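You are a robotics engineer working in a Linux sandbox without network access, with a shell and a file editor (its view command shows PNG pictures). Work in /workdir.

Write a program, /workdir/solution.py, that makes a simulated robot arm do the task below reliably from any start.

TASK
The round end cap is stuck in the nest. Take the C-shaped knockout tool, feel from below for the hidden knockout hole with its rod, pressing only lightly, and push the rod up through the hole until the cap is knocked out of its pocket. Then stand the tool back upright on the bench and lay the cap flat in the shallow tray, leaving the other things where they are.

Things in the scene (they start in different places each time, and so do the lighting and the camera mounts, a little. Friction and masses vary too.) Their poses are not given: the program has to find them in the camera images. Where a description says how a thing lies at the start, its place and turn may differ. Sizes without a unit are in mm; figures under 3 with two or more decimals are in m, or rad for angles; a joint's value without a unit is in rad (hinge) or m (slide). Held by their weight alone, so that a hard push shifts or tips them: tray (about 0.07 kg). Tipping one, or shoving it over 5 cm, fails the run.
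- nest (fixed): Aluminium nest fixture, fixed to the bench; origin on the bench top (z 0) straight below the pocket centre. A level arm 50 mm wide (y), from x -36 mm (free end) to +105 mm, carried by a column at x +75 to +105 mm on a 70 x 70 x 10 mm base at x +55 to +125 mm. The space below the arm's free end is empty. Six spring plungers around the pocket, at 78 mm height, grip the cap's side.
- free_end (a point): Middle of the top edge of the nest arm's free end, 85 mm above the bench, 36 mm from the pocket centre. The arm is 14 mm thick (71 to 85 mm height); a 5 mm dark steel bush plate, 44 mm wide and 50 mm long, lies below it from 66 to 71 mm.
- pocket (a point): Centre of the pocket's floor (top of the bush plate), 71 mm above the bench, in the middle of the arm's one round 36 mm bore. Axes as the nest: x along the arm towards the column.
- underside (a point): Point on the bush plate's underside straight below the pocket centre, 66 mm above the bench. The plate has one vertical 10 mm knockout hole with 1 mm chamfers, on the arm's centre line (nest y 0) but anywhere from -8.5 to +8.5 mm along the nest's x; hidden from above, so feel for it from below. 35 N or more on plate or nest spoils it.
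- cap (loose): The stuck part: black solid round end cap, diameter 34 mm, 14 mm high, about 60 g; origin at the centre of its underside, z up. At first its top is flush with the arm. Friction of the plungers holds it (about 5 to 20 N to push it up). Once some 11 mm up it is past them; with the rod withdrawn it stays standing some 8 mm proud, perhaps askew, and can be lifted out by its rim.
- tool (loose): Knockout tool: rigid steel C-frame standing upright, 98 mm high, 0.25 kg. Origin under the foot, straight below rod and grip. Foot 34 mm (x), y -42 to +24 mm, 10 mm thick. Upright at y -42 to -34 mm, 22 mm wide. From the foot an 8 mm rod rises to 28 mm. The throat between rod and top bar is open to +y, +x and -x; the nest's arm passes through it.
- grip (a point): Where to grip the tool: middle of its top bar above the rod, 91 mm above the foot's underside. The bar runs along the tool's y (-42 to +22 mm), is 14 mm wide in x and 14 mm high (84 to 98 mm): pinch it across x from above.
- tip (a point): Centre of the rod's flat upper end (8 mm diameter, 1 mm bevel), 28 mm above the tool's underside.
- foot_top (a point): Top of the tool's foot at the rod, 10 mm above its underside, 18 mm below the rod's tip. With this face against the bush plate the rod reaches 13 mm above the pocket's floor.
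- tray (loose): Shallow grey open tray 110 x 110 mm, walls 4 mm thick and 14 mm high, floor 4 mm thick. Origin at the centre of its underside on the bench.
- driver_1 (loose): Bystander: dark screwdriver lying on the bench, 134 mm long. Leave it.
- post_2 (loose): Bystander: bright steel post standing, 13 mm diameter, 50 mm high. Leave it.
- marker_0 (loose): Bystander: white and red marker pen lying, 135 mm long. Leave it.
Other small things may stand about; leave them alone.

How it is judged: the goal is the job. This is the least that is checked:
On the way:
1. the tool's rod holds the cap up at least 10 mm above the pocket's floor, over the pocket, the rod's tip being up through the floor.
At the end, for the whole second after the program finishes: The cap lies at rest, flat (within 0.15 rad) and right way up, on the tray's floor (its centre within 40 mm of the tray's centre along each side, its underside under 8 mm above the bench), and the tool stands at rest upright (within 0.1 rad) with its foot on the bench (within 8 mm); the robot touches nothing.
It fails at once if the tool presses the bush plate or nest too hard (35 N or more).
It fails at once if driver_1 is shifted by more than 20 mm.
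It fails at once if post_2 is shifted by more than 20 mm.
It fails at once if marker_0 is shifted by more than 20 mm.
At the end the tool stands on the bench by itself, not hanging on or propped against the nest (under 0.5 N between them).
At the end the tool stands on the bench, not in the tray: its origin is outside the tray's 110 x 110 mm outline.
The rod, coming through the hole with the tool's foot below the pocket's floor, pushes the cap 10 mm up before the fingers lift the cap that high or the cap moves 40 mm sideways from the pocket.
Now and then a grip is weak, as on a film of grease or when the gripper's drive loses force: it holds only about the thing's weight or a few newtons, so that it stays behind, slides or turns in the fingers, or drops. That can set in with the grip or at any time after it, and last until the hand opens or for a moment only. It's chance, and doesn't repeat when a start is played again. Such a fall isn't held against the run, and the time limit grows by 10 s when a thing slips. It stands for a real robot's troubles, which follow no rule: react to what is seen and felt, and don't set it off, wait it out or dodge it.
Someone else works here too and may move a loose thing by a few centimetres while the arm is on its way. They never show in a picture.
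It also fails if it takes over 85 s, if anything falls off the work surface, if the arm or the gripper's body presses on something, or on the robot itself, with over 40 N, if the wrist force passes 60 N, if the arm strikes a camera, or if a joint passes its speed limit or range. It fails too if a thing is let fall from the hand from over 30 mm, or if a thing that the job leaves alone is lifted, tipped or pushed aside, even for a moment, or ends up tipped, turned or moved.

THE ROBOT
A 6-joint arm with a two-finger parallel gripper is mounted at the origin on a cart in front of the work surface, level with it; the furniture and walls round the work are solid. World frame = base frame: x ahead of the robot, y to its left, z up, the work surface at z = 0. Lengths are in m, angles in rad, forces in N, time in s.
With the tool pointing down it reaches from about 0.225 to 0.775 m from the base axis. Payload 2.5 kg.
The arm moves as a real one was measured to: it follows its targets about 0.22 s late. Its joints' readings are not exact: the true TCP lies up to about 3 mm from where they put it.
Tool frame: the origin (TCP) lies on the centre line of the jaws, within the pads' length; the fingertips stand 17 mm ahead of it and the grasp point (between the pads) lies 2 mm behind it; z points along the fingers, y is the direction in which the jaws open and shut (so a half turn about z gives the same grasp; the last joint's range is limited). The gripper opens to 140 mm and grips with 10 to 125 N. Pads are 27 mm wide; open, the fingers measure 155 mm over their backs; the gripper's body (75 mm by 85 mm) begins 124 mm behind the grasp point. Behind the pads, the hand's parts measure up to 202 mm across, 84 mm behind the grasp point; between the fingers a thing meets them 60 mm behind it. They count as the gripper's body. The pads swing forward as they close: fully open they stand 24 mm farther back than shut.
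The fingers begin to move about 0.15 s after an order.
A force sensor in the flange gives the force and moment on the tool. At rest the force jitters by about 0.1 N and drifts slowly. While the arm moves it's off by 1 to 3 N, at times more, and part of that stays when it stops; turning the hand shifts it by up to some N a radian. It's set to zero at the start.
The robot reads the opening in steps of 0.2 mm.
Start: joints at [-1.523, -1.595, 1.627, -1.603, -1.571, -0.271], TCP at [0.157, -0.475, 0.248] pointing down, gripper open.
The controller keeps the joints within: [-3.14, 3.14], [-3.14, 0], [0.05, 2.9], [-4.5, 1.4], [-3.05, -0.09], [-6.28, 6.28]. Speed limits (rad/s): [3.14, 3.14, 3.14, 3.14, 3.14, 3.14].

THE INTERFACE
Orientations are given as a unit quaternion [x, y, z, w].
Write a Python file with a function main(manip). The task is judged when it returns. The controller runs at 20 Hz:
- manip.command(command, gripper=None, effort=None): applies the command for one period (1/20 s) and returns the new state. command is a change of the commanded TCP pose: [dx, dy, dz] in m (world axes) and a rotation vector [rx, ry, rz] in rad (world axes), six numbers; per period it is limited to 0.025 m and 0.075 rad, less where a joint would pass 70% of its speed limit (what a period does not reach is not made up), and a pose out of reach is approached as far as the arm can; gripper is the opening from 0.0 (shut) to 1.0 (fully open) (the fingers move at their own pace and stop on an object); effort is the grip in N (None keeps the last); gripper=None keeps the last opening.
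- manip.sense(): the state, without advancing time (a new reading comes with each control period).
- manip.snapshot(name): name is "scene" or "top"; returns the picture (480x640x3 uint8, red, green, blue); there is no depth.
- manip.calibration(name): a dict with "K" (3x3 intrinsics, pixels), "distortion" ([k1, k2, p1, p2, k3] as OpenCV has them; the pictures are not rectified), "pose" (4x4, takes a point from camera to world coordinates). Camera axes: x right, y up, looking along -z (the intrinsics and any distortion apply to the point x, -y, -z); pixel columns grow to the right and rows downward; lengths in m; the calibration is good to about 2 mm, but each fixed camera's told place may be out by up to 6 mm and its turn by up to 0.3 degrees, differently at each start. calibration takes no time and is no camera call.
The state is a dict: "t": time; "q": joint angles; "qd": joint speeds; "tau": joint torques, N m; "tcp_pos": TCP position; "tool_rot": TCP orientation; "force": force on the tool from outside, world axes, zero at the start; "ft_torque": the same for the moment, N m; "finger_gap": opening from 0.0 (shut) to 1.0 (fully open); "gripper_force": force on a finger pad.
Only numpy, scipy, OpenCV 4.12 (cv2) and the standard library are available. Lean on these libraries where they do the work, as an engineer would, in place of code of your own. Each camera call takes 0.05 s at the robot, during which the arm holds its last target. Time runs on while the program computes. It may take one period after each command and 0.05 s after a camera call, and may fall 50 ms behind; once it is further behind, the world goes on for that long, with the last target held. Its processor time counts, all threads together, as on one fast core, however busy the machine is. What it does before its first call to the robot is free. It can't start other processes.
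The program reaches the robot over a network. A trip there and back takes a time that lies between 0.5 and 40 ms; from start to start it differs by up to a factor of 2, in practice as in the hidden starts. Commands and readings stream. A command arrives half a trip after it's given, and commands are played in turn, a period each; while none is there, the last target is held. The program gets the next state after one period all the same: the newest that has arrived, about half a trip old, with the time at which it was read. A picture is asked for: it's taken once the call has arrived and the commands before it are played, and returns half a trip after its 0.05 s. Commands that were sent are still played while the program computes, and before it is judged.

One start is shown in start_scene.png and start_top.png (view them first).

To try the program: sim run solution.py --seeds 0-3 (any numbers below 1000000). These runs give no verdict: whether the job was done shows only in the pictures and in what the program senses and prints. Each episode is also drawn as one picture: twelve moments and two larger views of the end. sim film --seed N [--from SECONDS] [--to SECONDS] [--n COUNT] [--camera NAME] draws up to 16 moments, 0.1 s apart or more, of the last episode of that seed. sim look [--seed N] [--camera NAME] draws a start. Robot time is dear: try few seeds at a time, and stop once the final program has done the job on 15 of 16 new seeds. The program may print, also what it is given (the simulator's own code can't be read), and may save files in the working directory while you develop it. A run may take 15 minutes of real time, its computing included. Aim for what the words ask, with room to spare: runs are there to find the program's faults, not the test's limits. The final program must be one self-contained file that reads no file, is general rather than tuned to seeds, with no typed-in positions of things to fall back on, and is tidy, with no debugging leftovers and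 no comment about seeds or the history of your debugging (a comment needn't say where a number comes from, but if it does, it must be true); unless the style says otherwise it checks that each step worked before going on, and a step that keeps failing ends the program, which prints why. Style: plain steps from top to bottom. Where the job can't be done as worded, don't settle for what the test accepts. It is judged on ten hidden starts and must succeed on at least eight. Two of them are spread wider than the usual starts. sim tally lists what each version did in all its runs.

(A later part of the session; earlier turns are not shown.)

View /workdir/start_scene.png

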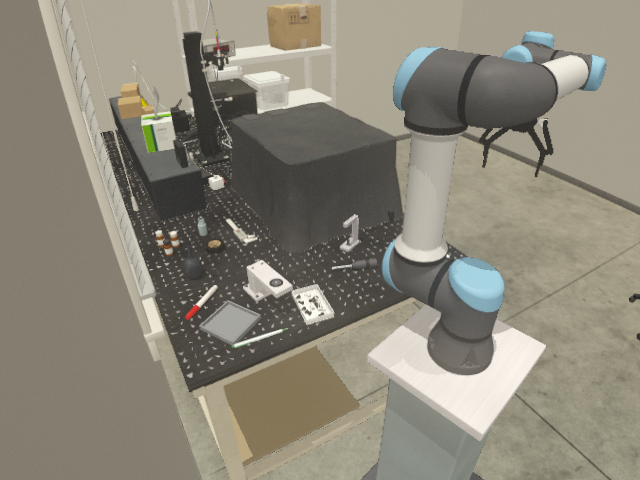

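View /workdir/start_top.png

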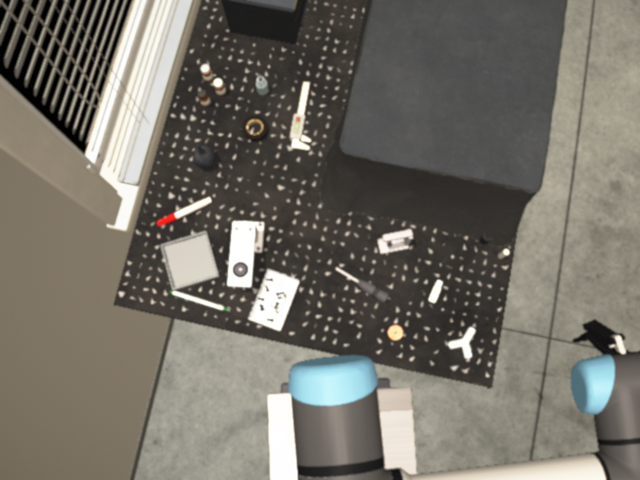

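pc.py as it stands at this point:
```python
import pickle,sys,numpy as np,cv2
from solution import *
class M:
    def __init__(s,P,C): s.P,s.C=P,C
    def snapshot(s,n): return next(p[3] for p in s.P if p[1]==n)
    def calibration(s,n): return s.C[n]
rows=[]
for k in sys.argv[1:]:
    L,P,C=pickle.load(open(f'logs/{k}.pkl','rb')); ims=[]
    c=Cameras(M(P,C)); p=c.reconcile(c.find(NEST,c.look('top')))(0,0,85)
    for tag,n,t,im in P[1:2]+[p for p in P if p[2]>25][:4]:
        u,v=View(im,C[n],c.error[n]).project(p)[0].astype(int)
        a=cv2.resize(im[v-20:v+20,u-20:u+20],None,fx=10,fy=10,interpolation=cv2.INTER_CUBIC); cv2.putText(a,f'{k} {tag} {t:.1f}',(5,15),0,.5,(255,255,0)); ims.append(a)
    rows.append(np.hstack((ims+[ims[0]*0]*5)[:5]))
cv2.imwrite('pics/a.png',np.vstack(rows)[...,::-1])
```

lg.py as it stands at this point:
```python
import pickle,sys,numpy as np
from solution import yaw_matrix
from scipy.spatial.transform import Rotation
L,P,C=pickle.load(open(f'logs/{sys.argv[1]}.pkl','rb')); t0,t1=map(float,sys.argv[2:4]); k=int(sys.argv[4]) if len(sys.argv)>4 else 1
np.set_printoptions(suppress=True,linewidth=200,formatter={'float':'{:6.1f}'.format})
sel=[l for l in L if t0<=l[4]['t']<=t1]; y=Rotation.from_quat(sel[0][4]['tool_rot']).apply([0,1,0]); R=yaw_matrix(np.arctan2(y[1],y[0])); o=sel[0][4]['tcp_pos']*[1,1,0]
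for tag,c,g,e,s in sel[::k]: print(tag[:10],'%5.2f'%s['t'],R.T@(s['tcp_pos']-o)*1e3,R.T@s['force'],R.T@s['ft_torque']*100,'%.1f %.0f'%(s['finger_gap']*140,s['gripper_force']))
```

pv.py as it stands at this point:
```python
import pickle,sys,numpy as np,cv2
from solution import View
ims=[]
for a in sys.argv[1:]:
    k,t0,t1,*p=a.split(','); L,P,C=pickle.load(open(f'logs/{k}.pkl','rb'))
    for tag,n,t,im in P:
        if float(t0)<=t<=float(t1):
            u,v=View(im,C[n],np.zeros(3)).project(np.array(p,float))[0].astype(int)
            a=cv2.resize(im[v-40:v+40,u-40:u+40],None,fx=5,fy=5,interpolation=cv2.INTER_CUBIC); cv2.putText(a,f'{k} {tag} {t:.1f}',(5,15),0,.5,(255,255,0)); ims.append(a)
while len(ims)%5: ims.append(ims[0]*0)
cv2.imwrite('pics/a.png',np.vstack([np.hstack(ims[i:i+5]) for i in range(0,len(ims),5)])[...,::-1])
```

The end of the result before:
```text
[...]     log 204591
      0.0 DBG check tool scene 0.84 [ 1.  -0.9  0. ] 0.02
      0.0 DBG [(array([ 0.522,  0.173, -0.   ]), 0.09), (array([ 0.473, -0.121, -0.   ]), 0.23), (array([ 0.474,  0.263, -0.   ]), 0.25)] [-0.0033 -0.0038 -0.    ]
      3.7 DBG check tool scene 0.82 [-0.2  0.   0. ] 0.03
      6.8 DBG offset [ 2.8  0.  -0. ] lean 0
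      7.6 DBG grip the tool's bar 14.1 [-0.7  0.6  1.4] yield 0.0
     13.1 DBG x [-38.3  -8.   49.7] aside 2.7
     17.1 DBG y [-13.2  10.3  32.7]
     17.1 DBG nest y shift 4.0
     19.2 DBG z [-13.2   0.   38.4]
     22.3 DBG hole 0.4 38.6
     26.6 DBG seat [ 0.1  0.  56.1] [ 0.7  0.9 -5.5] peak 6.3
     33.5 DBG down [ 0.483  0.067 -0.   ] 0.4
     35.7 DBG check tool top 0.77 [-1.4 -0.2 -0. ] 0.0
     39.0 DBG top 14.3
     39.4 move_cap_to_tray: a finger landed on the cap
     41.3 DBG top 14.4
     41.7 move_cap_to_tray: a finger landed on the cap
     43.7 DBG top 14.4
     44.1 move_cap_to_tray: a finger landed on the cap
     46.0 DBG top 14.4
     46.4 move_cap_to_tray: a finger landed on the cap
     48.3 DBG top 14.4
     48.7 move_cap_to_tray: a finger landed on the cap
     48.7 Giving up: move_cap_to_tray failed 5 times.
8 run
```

```bash
cd /workdir; python3 pc.py 204591 175673 203909; python3 - <<'E'
import pickle,numpy as np
L,P,C=pickle.load(open('logs/198178.pkl','rb')); last=None
for tag,c,g,e,s in L:
    w=(round(s['finger_gap']*140,1),round(s['gripper_force']))
    if 7.4<s['t']<22 and (last is None or w[0]!=last[0]): print(tag,round(s['t'],2),w,s['force'].round(1)); last=w
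E
python3 lg.py 175673 41.0 43 | cut -c12-; python3 lg.py 175673 45.4 46.8| cut -c12-; python3 lg.py 204591 24 27.6 2| cut -c12-
```

View /workdir/pics/a.png

```text
pick_up_tool 7.43 (12.1, 39) [-0.9 -2.1  0. ]
pick_up_tool 7.48 (11.3, 54) [-1.6 -1.   0.4]
pick_up_tool 7.53 (10.5, 69) [-1.6 -1.   0.8]
pick_up_tool 7.58 (9.8, 85) [-1.3 -0.8  0.2]
pick_up_tool 7.63 (9.0, 101) [-0.8 -1.1 -0.3]
pick_up_tool 8.68 (8.1, 104) [-1.5  1.8 -4.8]
41.02 [   0.0    0.0  104.3] [  -0.8   -0.3    1.9] [  -8.5  -15.0    2.6] 33.3 6
41.07 [  -0.0    0.0  104.4] [  -1.1   -0.4    1.8] [ -11.9   -7.5    1.7] 32.2 20
41.12 [  -0.0    0.0  104.4] [  -0.8   -0.4    1.8] [ -10.9   -7.4    1.4] 32.2 20
41.17 [  -0.0    0.0  104.4] [  -1.0   -0.3    2.4] [ -11.4   -8.6    2.3] 31.6 28
41.22 [  -0.0    0.0  104.5] [  -1.0   -0.5    2.6] [ -14.5   -7.6    1.9] 31.3 33
41.27 [  -0.0    0.1  104.5] [  -1.3   -0.4    3.2] [ -16.3   -8.1    1.8] 30.8 39
41.32 [  -0.0    0.1  104.5] [  -1.3   -0.4    2.8] [ -14.9   -7.1    2.4] 30.5 45
41.37 [  -0.0    0.1  104.6] [  -1.2   -0.6    2.6] [ -13.4   -5.2    1.6] 30.1 51
41.42 [  -0.0    0.1  104.7] [  -1.4   -0.3    1.3] [  -8.4   -2.4    1.1] 30.1 51
41.47 [  -0.0    0.0  104.8] [  -1.2   -0.0    0.7] [  -2.5   -0.4    2.6] 30.1 51
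41.52 [  -0.0    0.0  104.8] [  -1.1    0.2    0.5] [   0.3    1.1    2.3] 30.1 50
41.57 [  -0.0   -0.0  104.9] [  -1.5    0.0   -0.1] [  -0.3    1.8    2.2] 30.1 50
41.62 [   0.0   -0.0  105.0] [  -1.1    0.1   -0.1] [  -0.6    0.4    1.5] 30.1 50
41.67 [   0.0   -0.0  105.0] [  -1.0    0.2   -0.2] [  -0.4    0.0    1.9] 30.1 50
41.72 [   0.0   -0.0  105.0] [  -1.1   -0.1   -0.4] [  -1.4   -0.1    2.6] 30.1 50
41.77 [   0.0   -0.0  105.0] [  -1.0    0.2   -0.4] [  -0.2   -0.9    2.1] 30.1 50
41.82 [   0.0   -0.1  105.1] [  -1.1    0.2   -0.6] [  -1.2   -1.1    2.8] 30.1 50
41.87 [   0.0   -0.1  105.6] [  -0.8    0.1   -0.7] [   0.5   -1.6    1.5] 30.1 50
41.92 [   0.0   -0.1  106.3] [  -1.0   -0.1   -0.1] [  -0.5   -2.2    1.6] 30.1 50
41.97 [   0.0   -0.1  107.2] [  -1.3    0.2   -0.5] [   0.6   -3.4    1.7] 30.1 50
42.02 [   0.0   -0.1  108.3] [  -1.3   -0.2   -0.6] [   0.7   -3.2    1.7] 30.1 50
42.07 [   0.0   -0.1  109.5] [  -1.6   -0.2   -0.5] [   1.1   -2.8    2.6] 30.1 50
42.12 [   0.0   -0.0  110.8] [  -1.1   -0.3   -1.3] [  -0.3   -1.6    1.7] 30.1 50
42.17 [   0.0   -0.0  112.1] [  -1.7   -0.8   -1.0] [   0.6   -2.9    1.6] 30.1 50
42.22 [   0.0   -0.0  113.5] [  -1.7   -0.1   -0.6] [   1.0   -2.6    2.0] 30.1 50
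42.27 [   0.0   -0.1  115.2] [  -1.2   -0.3   -0.7] [   1.4   -3.2    1.8] 30.1 50
42.32 [   0.0   -0.1  117.3] [  -2.0    0.5   -1.3] [  -1.3   -3.7    3.1] 30.1 50
42.37 [   0.0   -0.0  119.5] [  -1.5    0.2   -0.9] [  -1.4   -4.8    3.1] 30.1 50
42.42 [  -0.2    0.1  121.5] [  -1.0    0.1   -0.6] [  -1.1   -8.6    3.3] 30.1 50
42.47 [  -1.1    0.2  122.9] [  -0.4    0.1   -0.4] [  -1.7  -12.2    2.1] 30.1 50
42.52 [  -3.1    0.5  124.0] [  -0.1   -0.1   -0.5] [  -3.3  -14.9    2.1] 30.1 50
42.57 [  -6.7    1.1  124.7] [  -0.0   -0.7   -0.7] [  -2.8  -18.3    1.3] 30.1 50
42.62 [ -12.0    1.9  125.2] [   0.8   -0.1   -0.4] [  -2.6  -17.5    1.1] 30.1 50
42.67 [ -19.1    3.0  125.6] [  -0.8    0.1   -0.9] [  -2.0  -15.7    2.5] 30.1 50
42.72 [ -27.6    4.4  125.9] [  -0.6   -0.5   -0.8] [  -0.5  -11.7    2.1] 30.1 50
42.77 [ -37.1    5.9  126.1] [  -0.4   -0.4   -0.1] [  -0.7  -10.3    1.8] 30.1 50
42.82 [ -47.4    7.4  126.2] [  -0.8   -0.8   -1.0] [  -0.9   -5.7    2.3] 30.1 50
42.87 [ -58.1    9.1  126.3] [  -1.7   -0.6   -0.9] [   0.1   -5.8    1.9] 30.1 50
42.92 [ -69.3   10.7  126.4] [  -0.7   -0.1   -0.8] [   0.1   -3.4    1.1] 30.1 50
42.97 [ -80.6   12.4  126.5] [  -1.3    0.2   -0.9] [   1.2   -3.4    1.6] 30.1 50
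45.40 [   0.0    0.0   43.7] [  -1.5   -0.1   -0.1] [   1.0   -3.9    3.4] 29.1 54
45.45 [   0.0    0.0   43.0] [  -1.4   -0.6    0.2] [   1.6   -3.1    2.8] 29.1 54
45.50 [   0.0    0.0   42.3] [  -0.9   -0.3   -0.2] [   1.7   -2.6    1.6] 29.1 54
45.55 [   0.0   -0.0   41.7] [  -0.9   -0.1    0.2] [   1.3   -3.1    0.6] 29.1 54
45.60 [  -0.0    0.0   41.2] [  -0.3   -0.7    2.9] [ -11.9  -21.0    0.9] 29.1 54
45.65 [  -0.1    0.2   40.9] [   0.3   -1.5    6.5] [ -35.7  -53.9    1.0] 29.1 54
45.70 [  -0.1    0.3   40.7] [   0.7   -1.8    9.3] [ -52.2  -74.0    1.3] 29.1 54
45.75 [  -0.1    0.2   40.8] [   0.1   -1.3    5.9] [ -37.5  -48.1    1.7] 29.1 54
45.80 [  -0.1    0.1   41.2] [  -0.8   -0.5    1.8] [ -10.4  -11.8    0.7] 29.1 54
45.85 [  -0.1    0.1   41.5] [  -1.1   -0.4    0.3] [  -2.0   -4.8    1.1] 29.1 54
45.90 [  -0.1    0.1   41.5] [  -1.3   -0.3    0.2] [   1.0   -0.9    2.3] 29.1 54
45.95 [  -0.0    0.1   41.5] [  -1.3   -0.3    0.3] [   4.0    2.3    2.0] 29.1 54
46.00 [  -0.0    0.1   41.5] [  -1.3   -0.1    0.2] [   3.9    2.7    2.6] 29.1 54
46.05 [  -0.0    0.1   41.4] [  -1.2   -0.1    0.4] [   2.8    2.6    2.5] 29.1 54
46.10 [  -0.0    0.1   41.4] [  -1.2   -0.1    0.6] [   2.5    1.1    1.5] 29.1 54
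46.15 [  -0.0    0.1   41.4] [  -1.2   -0.1    0.1] [   1.3   -4.3    1.6] 30.2 41
46.20 [  -0.0    0.0   41.3] [  -1.1   -0.4    0.2] [   0.2   -3.5    1.3] 33.9 0
46.25 [  -0.0    0.0   41.3] [  -1.0   -0.2    0.2] [   0.8   -3.4    1.4] 35.0 0
46.30 [  -0.0    0.0   41.3] [  -1.3   -0.4    0.5] [   1.3   -2.7    2.0] 38.9 0
46.35 [  -0.0    0.0   41.3] [  -1.1   -0.4    0.3] [   0.4   -2.8    1.6] 42.9 0
46.40 [  -0.0    0.0   41.3] [  -1.1   -0.3    0.5] [   1.4   -3.0    2.0] 45.9 0
46.45 [  -0.0    0.0   41.3] [  -1.1   -0.3    0.3] [   1.2   -3.1    1.9] 46.0 0
46.50 [  -0.0    0.0   41.3] [  -1.3   -0.3    0.3] [   0.7   -3.3    2.3] 46.0 0
46.55 [  -0.0    0.0   41.3] [  -1.3   -0.2    0.5] [   1.5   -3.6    1.8] 46.0 0
46.60 [  -0.0    0.0   41.3] [  -1.1   -0.3   -0.0] [   1.6   -2.9    1.5] 46.0 0
46.65 [   0.0   -0.0   41.5] [  -0.8   -0.3    0.1] [   0.7   -2.8    1.5] 46.0 0
46.70 [   0.1   -0.1   42.3] [  -1.1   -0.6   -0.5] [   1.3   -2.4    2.2] 46.0 0
46.75 [   0.1   -0.1   44.4] [  -1.3    0.4   -1.4] [  -1.6   -1.5    3.0] 46.0 0
46.80 [   0.1   -0.1   48.0] [  -1.3    0.5   -0.8] [   0.1   -2.2    2.5] 46.0 0
24.00 [   0.0    0.0  138.7] [  -1.0   -0.4   -3.3] [  -5.1   -0.7    2.5] 9.0 101
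24.10 [  -0.0    0.0  139.3] [  -0.6   -0.3   -3.2] [  -4.2   -1.1    1.0] 9.0 101
24.20 [   0.1    0.0  139.7] [  -1.0   -0.4   -8.3] [  -5.5   32.9    1.0] 9.0 101
24.30 [   0.2    0.0  140.0] [  -1.1   -0.6   -8.3] [   0.8   20.5    1.6] 9.0 100
24.40 [   0.3    0.0  140.6] [  -1.0   -0.8   -7.7] [  -1.4   16.2    1.8] 9.0 100
24.50 [   0.3    0.0  141.2] [  -0.8   -0.6   -8.0] [  -1.8   16.5    1.3] 9.0 100
24.60 [   0.3    0.0  141.8] [  -0.6   -0.4   -8.2] [  -2.6   15.8    1.4] 9.0 100
24.70 [   0.3    0.0  142.4] [   0.0   -0.2   -8.4] [  -2.7   13.4    1.6] 9.0 100
24.80 [   0.3    0.0  143.0] [  -0.4   -0.5   -8.6] [  -2.5   14.0    0.4] 9.0 100
24.90 [   0.3    0.0  143.6] [  -0.6   -0.6   -8.4] [  -3.0   14.7    1.5] 9.0 100
25.00 [   0.3    0.0  144.2] [  -0.8   -0.2   -8.2] [  -2.2   16.4    0.1] 9.0 100
25.10 [   0.3    0.0  144.8] [  -1.3   -0.4   -8.1] [  -3.4   16.1    0.6] 9.0 100
25.20 [   0.2    0.0  145.4] [  -1.0   -0.3   -8.2] [  -3.8   18.8    0.4] 9.0 101
25.30 [   0.2   -0.0  146.0] [  -0.8   -0.4   -8.2] [  -3.6   15.1    1.1] 9.0 101
25.40 [   0.2    0.0  146.6] [  -0.6   -0.7   -7.4] [  -2.6    9.6    1.0] 9.0 101
25.50 [  -0.0    0.0  147.5] [   0.0   -0.1   -3.4] [  -5.8    1.2    1.1] 9.0 101
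25.60 [  -0.0    0.0  148.2] [  -0.1   -0.1   -3.0] [   1.9    2.1    0.7] 9.0 101
25.70 [  -0.0    0.0  148.8] [  -0.0   -0.4   -3.1] [  -5.3   -0.5    0.3] 9.0 101
25.80 [  -0.0   -0.0  149.4] [   0.1   -0.4   -2.8] [  -5.3   -0.2    1.1] 9.0 101
25.90 [  -0.0    0.0  150.0] [   0.2   -0.4   -2.7] [  -5.1   -0.3   -0.1] 9.0 101
26.00 [  -0.0    0.0  150.6] [  -0.3   -0.5   -2.7] [  -4.6    0.4    1.3] 9.0 101
26.10 [  -0.0    0.0  151.1] [  -0.7   -0.6   -2.7] [  -4.2    0.3    1.8] 9.0 101
26.20 [  -0.0    0.0  151.5] [  -0.3   -0.5   -3.0] [  -5.3    0.2    1.2] 9.0 101
26.30 [  -0.0    0.0  151.8] [  -0.2   -1.0   -2.7] [  -4.8    0.1    2.8] 9.0 101
26.40 [  -0.0    0.0  152.1] [  -0.0   -0.9   -2.4] [  -4.9    1.1    1.4] 9.0 101
26.50 [  -0.0    0.0  152.4] [  -0.4   -0.8   -2.7] [  -4.7    0.8    2.4] 9.0 101
26.60 [   0.1   -0.0  152.5] [  -0.9   -0.9   -6.5] [  -5.8   32.5    2.2] 9.0 101
26.70 [   0.2   -0.0  152.6] [  -1.3   -0.8   -9.9] [  -7.6   59.0    2.6] 9.0 100
26.80 [   0.2    0.0  152.6] [  -1.1   -0.7   -6.4] [  -5.1   32.1    2.8] 9.0 101
26.90 [   0.1   -0.0  151.4] [  -0.6   -0.1   -2.5] [  -4.2    0.1    0.4] 9.0 101
27.00 [   0.2   -0.0  148.8] [  -0.3    0.3   -2.6] [  -4.2   -0.3    0.3] 9.0 101
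27.10 [   0.2   -0.0  145.5] [  -0.3   -0.5   -2.6] [  -4.4   -0.2    1.3] 9.0 101
27.20 [   0.2   -0.0  142.0] [  -0.3   -0.4   -2.3] [  -4.4    0.6    1.3] 9.0 101
27.30 [   0.2   -0.0  138.3] [   0.0    0.0   -2.6] [  -3.7   -0.3   -0.1] 9.0 101
27.40 [   0.2   -0.0  134.7] [  -0.4   -0.5   -3.4] [  -4.3    0.7    0.7] 9.0 101
27.50 [   0.3   -0.0  131.7] [  -0.3   -0.2   -2.8] [  -4.2    1.0    1.8] 9.0 101
27.60 [   0.3   -0.0  130.3] [   0.2   -0.9   -2.6] [  -5.2    0.3    0.4] 9.0 101
```

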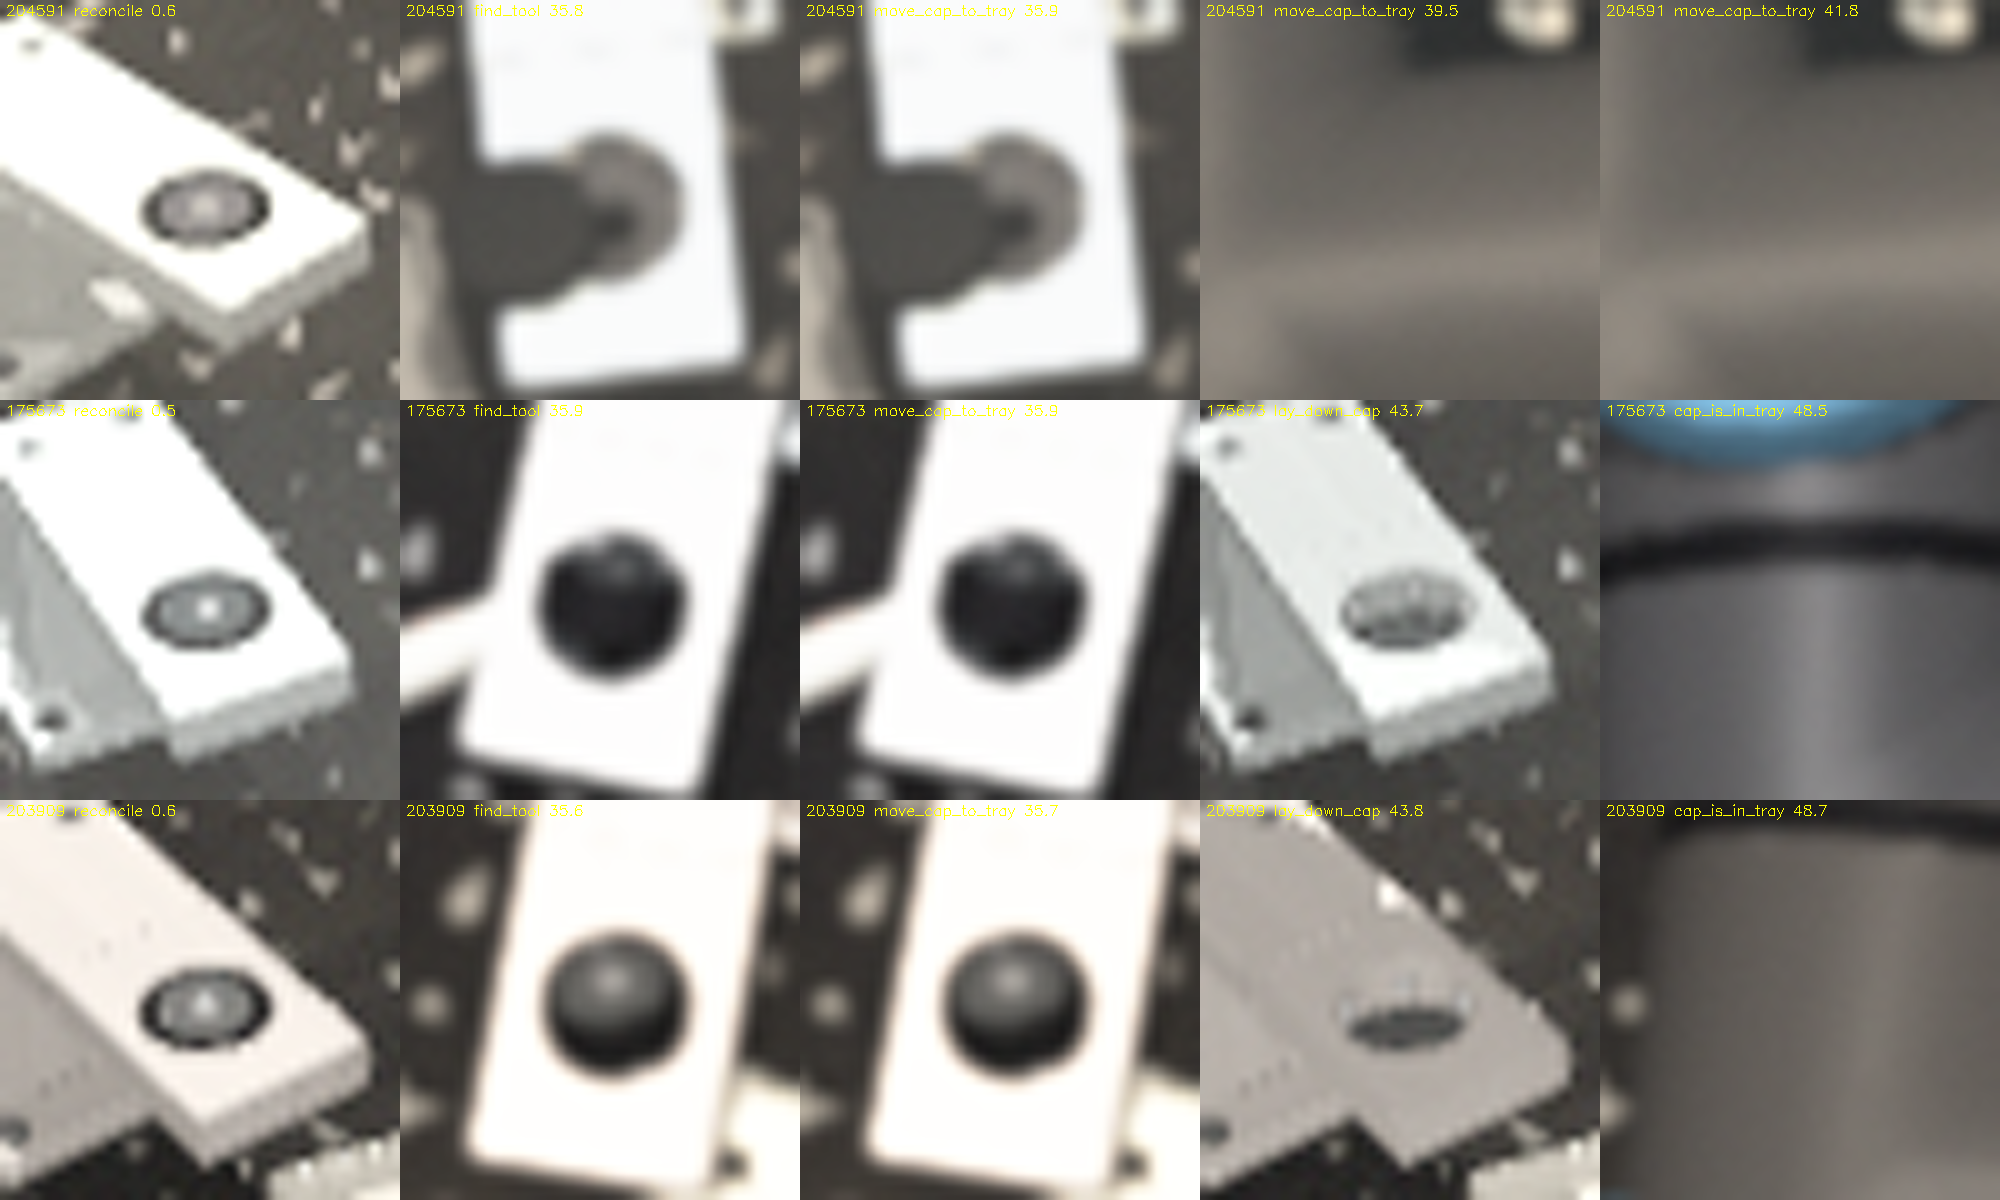

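```bash
cd /workdir; sim film --seed 34 --from 25.3 --to 26.1 --n 9 --camera scene; python3 lg.py 204591 25.3 26.0| cut -c12-; python3 - <<'E'
import pickle,numpy as np
for k in ('175673','203909','192622','170611'):
  L,P,C=pickle.load(open(f'logs/{k}.pkl','rb')); last=None
  for tag,c,g,e,s in L:
    w=(round(s['finger_gap']*140,1),round(s['gripper_force']))
    if tag=='lay_down_cap' and w[1]>40 and (last is None or w[0]!=last[0]): print(k,tag,round(s['t'],2),w,s['force'].round(1),s['tcp_pos'].round(3)); last=w
E
python3 pv.py 175673,43,44,.558,.378,.1 203909,43,44,.519,.335,.1 192622,48,49,.48,.394,.1 170611,44,45,.509,.254,.1 204591,50,60,.52,.18,.09 204591,48,50,.52,.18,.09
```

View /workdir/pics/a.png

```text
picture: /workdir/pics/part_1_34.png
25.30 [   0.0    0.0  146.0] [  -0.8   -0.4   -8.2] [  -3.6   15.1    1.1] 9.0 101
25.35 [  -0.0    0.0  146.3] [  -0.9   -0.4   -7.8] [  -3.5   12.0    0.1] 9.0 101
25.40 [  -0.0    0.0  146.6] [  -0.6   -0.7   -7.4] [  -2.6    9.6    1.0] 9.0 101
25.45 [  -0.1    0.0  147.0] [  -0.1   -0.3   -3.5] [  -6.7    0.1    1.0] 9.0 101
25.50 [  -0.2    0.0  147.5] [   0.0   -0.1   -3.4] [  -5.8    1.2    1.1] 9.0 101
25.55 [  -0.2    0.0  147.9] [   0.1   -0.4   -3.6] [  -4.2   -0.6    0.9] 9.0 101
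25.60 [  -0.2    0.0  148.2] [  -0.1   -0.1   -3.0] [   1.9    2.1    0.7] 9.0 101
25.65 [  -0.3    0.0  148.5] [  -0.2   -0.3   -2.8] [  -3.4   -0.4   -1.2] 9.0 101
25.70 [  -0.3    0.0  148.8] [  -0.0   -0.4   -3.1] [  -5.3   -0.5    0.3] 9.0 101
25.75 [  -0.3    0.0  149.1] [  -0.0   -0.3   -3.1] [  -3.7   -0.0    1.1] 9.0 101
25.80 [  -0.3   -0.0  149.4] [   0.1   -0.4   -2.8] [  -5.3   -0.2    1.1] 9.0 101
25.85 [  -0.3    0.0  149.7] [   0.0   -0.3   -3.1] [  -3.8    0.1    0.7] 9.0 101
25.90 [  -0.3    0.0  150.0] [   0.2   -0.4   -2.7] [  -5.1   -0.3   -0.1] 9.0 101
25.95 [  -0.3   -0.0  150.3] [  -0.1   -0.2   -2.7] [  -4.8   -0.3    1.2] 9.0 101
26.00 [  -0.3    0.0  150.6] [  -0.3   -0.5   -2.7] [  -4.6    0.4    1.3] 9.0 101
175673 lay_down_cap 42.07 (30.1, 50) [ 0.2  1.6 -0.5] [0.466 0.172 0.11 ]
175673 lay_down_cap 43.8 (29.1, 54) [ 0.1  1.4 -0.5] [0.557 0.376 0.126]
175673 lay_down_cap 46.15 (30.2, 41) [0.3 1.1 0.1] [0.562 0.375 0.041]
203909 lay_down_cap 42.37 (29.9, 49) [-7.1  1.8 -0.3] [0.43  0.165 0.11 ]
203909 lay_down_cap 43.52 (28.1, 49) [-7.9  2.  -0.5] [0.497 0.292 0.127]
203909 lay_down_cap 43.57 (27.9, 49) [-6.8  2.7 -1.1] [0.502 0.301 0.127]
192622 lay_down_cap 47.01 (30.1, 49) [-0.7  5.1 -0.9] [0.487 0.175 0.109]
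170611 lay_down_cap 43.45 (29.9, 49) [-0.6 -2.9 -0.7] [0.468 0.087 0.11 ]
```

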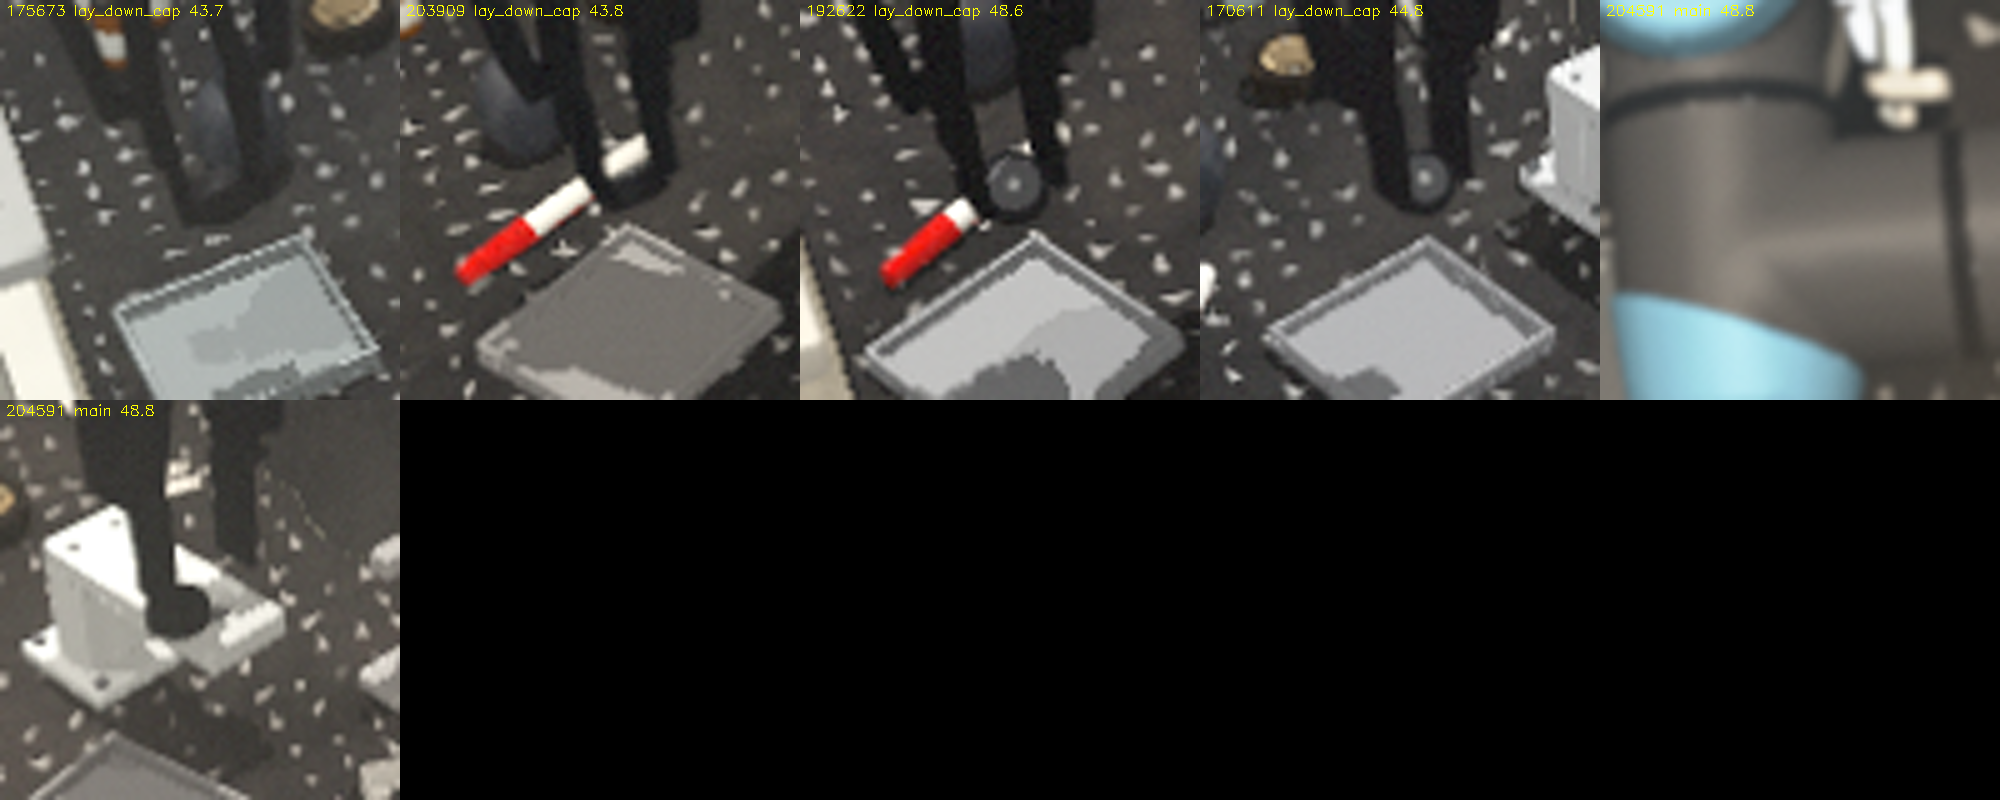

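View /workdir/pics/part_1_34.png

```bash
cd /workdir; python3 lg.py 204591 27.6 30.2| cut -c12-; python3 -c "
import cv2;print(cv2.imread('pics/part_1_34.png').shape)"
```

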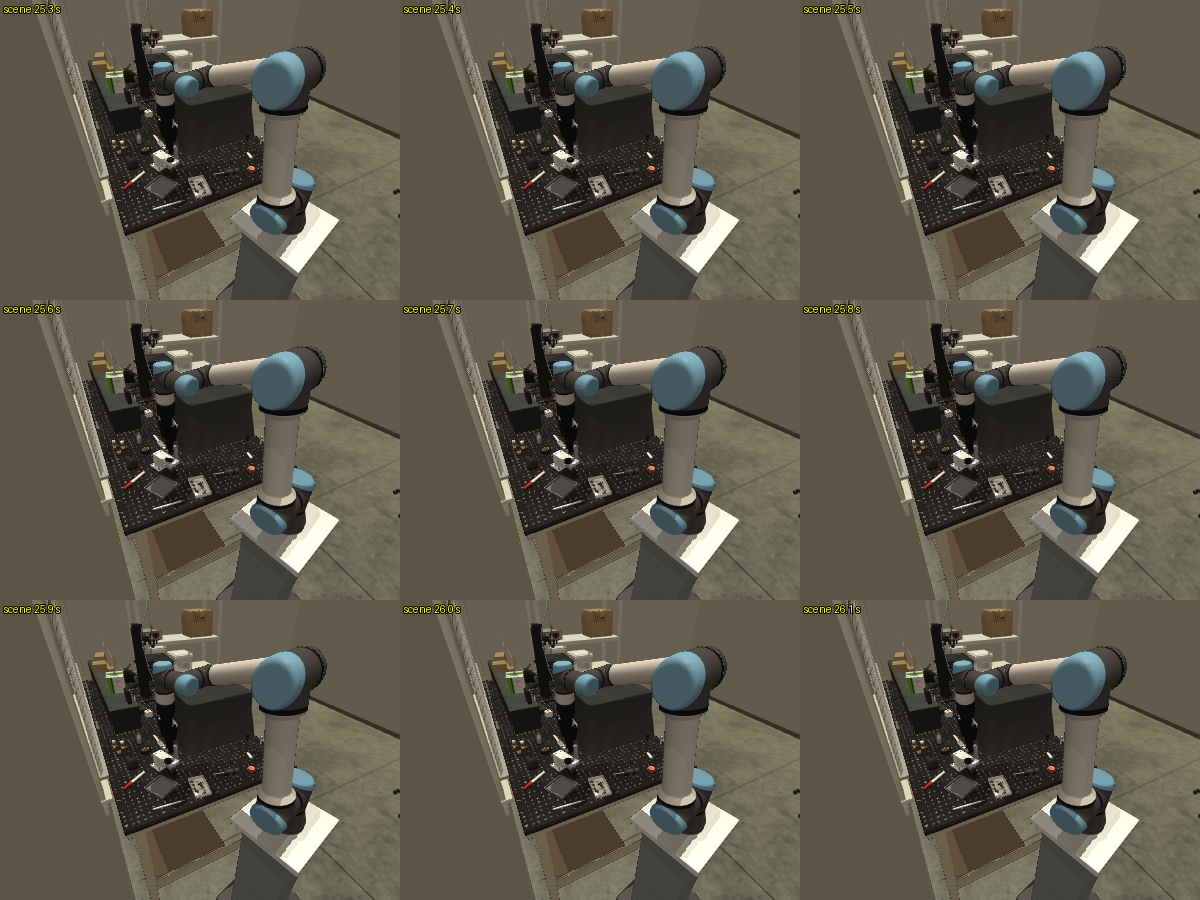

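```text
27.60 [   0.0    0.0  130.3] [   0.2   -0.9   -2.6] [  -5.2    0.3    0.4] 9.0 101
27.65 [   0.0   -0.0  129.9] [  -0.3   -0.9   -3.2] [  -4.2    1.9    2.0] 9.0 101
27.70 [   0.2    0.0  129.6] [  -0.3   -0.8   -2.9] [  -5.0    6.0    1.2] 9.0 101
27.75 [   0.7    0.1  129.4] [  -0.0   -0.7   -2.7] [  -5.2    3.3    1.1] 9.0 101
27.80 [   1.6    0.1  129.3] [   0.1   -1.0   -2.5] [  -5.5    3.5    2.1] 9.0 101
27.85 [   2.8    0.2  129.3] [  -0.2   -1.4   -2.7] [  -5.6    1.8    1.7] 9.0 101
27.90 [   4.2    0.3  129.2] [  -0.6   -0.8   -3.0] [  -4.4    2.1    2.4] 9.0 101
27.95 [   5.6    0.4  129.2] [  -0.8   -0.8   -3.1] [  -5.0    0.7    1.8] 9.0 101
28.00 [   7.2    0.5  129.2] [  -0.5   -0.1   -2.1] [  -3.7    2.3    0.2] 9.0 101
28.05 [   8.8    0.6  129.2] [  -0.8    0.1   -2.6] [  -4.9    1.0    0.8] 9.0 101
28.10 [  10.4    0.7  129.2] [  -0.8   -0.2   -2.4] [  -3.8    1.9    1.0] 9.0 101
28.15 [  12.1    0.8  129.2] [  -1.0    0.4   -1.9] [  -3.8    1.8   -0.2] 9.0 101
28.20 [  13.8    0.9  129.2] [  -0.6   -0.2   -2.1] [  -4.5   -0.4    0.9] 9.0 101
28.25 [  15.5    1.0  129.2] [  -0.1   -0.2   -3.0] [  -4.6   -0.1    0.6] 9.0 101
28.30 [  17.2    1.1  129.2] [  -0.5    0.2   -2.9] [  -3.6   -0.0    0.4] 9.0 101
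28.35 [  18.9    1.2  129.2] [  -0.4   -0.3   -2.9] [  -4.2    0.7    1.6] 9.0 101
28.40 [  20.6    1.3  129.2] [  -0.2   -0.6   -2.4] [  -4.2    0.8    1.9] 9.0 101
28.45 [  22.3    1.4  129.2] [  -0.7   -0.7   -2.5] [  -4.7   -0.4    2.1] 9.0 101
28.50 [  24.0    1.5  129.2] [  -0.5   -0.9   -2.5] [  -4.7    0.7    1.6] 9.0 101
28.55 [  25.8    1.6  129.2] [  -0.6   -0.7   -2.7] [  -4.1    0.3    1.8] 9.0 101
28.60 [  27.5    1.7  129.2] [  -0.5   -0.8   -2.5] [  -5.4    0.2    1.4] 9.0 101
28.65 [  29.2    1.8  129.2] [  -1.0   -0.7   -2.4] [  -4.5    1.0    1.9] 9.0 101
28.70 [  30.9    1.9  129.2] [  -1.0   -0.7   -1.8] [  -4.5    2.7    2.3] 9.0 101
28.75 [  32.6    2.0  129.2] [  -0.2   -0.8   -2.5] [  -4.3    0.7    1.0] 9.0 101
28.80 [  34.4    2.1  129.2] [  -0.1   -0.5   -2.3] [  -3.7    1.1    1.2] 9.0 101
28.85 [  36.1    2.3  129.2] [  -0.7   -0.1   -2.5] [  -4.5    0.2    1.3] 9.0 101
28.90 [  37.8    2.4  129.2] [  -0.8   -0.4   -2.6] [  -5.1   -0.9    0.7] 9.0 101
28.95 [  39.5    2.5  129.2] [  -0.7   -0.7   -2.8] [  -4.7    0.5    2.6] 9.0 101
29.00 [  41.2    2.6  129.2] [   0.1   -0.7   -2.3] [  -3.9    0.6    1.3] 9.0 101
29.05 [  42.9    2.7  129.2] [   0.0   -0.3   -3.0] [  -4.9   -2.3    0.8] 9.0 101
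29.10 [  44.5    2.8  129.2] [   0.8   -0.6   -2.4] [  -4.3   -3.2    0.9] 9.0 101
29.15 [  45.6    2.8  129.3] [  -0.0   -1.1   -2.3] [  -3.8   -1.2    1.1] 9.0 101
29.20 [  46.6    2.9  129.4] [  -0.2   -0.8   -3.0] [  -4.5   -0.1    0.9] 9.0 101
29.25 [  47.7    2.9  130.0] [  -1.0   -0.6   -3.1] [  -4.6    5.5    1.2] 9.0 101
29.30 [  49.2    3.0  131.5] [  -0.9   -1.0   -3.6] [  -4.5    7.1    1.6] 9.0 101
29.35 [  51.3    3.0  134.0] [  -1.5   -0.0   -4.0] [  -4.3    5.0    1.2] 9.0 101
29.40 [  53.9    3.0  137.5] [  -0.5    0.1   -3.4] [  -5.2    1.7    0.5] 9.0 101
29.45 [  56.6    3.0  141.3] [  -0.1   -0.2   -2.6] [  -4.2   -2.0    1.5] 9.0 101
29.50 [  59.1    3.0  144.8] [   0.6    0.1   -2.6] [  -7.8   -6.6    0.1] 9.0 101
29.55 [  61.1    3.3  147.8] [   0.3   -0.7   -2.7] [ -13.1   -6.6    0.4] 9.0 101
29.60 [  62.7    4.3  149.9] [  -0.7   -1.1   -2.7] [ -19.2   -6.4    0.8] 9.0 101
29.65 [  63.8    6.4  151.4] [  -0.4   -1.8   -3.0] [ -22.9   -4.1    2.1] 9.0 101
29.70 [  64.5   10.1  152.4] [   0.3   -2.3   -2.7] [ -26.2   -4.3    1.5] 9.0 101
29.75 [  65.0   15.5  153.0] [   0.6   -2.4   -2.2] [ -25.1   -1.8    1.4] 9.0 101
29.80 [  65.2   22.6  153.4] [  -0.6   -1.1   -2.7] [ -17.5   -2.5    1.9] 9.0 101
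29.85 [  65.4   30.7  153.7] [  -0.1   -0.6   -2.0] [  -7.7   -0.1    2.5] 9.0 101
29.90 [  65.4   39.0  153.9] [  -1.0   -0.1   -2.0] [   1.2    1.0    2.1] 9.0 101
29.95 [  65.4   46.8  154.1] [  -0.6    0.1   -2.3] [   8.9    0.6    1.8] 9.0 101
30.00 [  65.6   53.5  154.1] [  -0.2   -0.7   -2.1] [  10.5   -1.5    2.4] 9.0 101
30.05 [  65.5   58.9  154.1] [  -0.1   -0.9   -2.0] [   5.0   -4.4    1.5] 9.0 101
30.10 [  65.2   63.6  154.1] [   0.5   -0.6   -2.4] [  -3.6   -7.3    0.1] 9.0 101
30.15 [  64.3   68.2  154.2] [   0.4   -1.2   -2.5] [ -11.8   -8.1    0.3] 9.0 101
30.20 [  62.7   73.2  154.2] [   0.2   -1.4   -3.0] [ -11.9   -8.0    0.7] 9.0 101
(900, 1200, 3)
```

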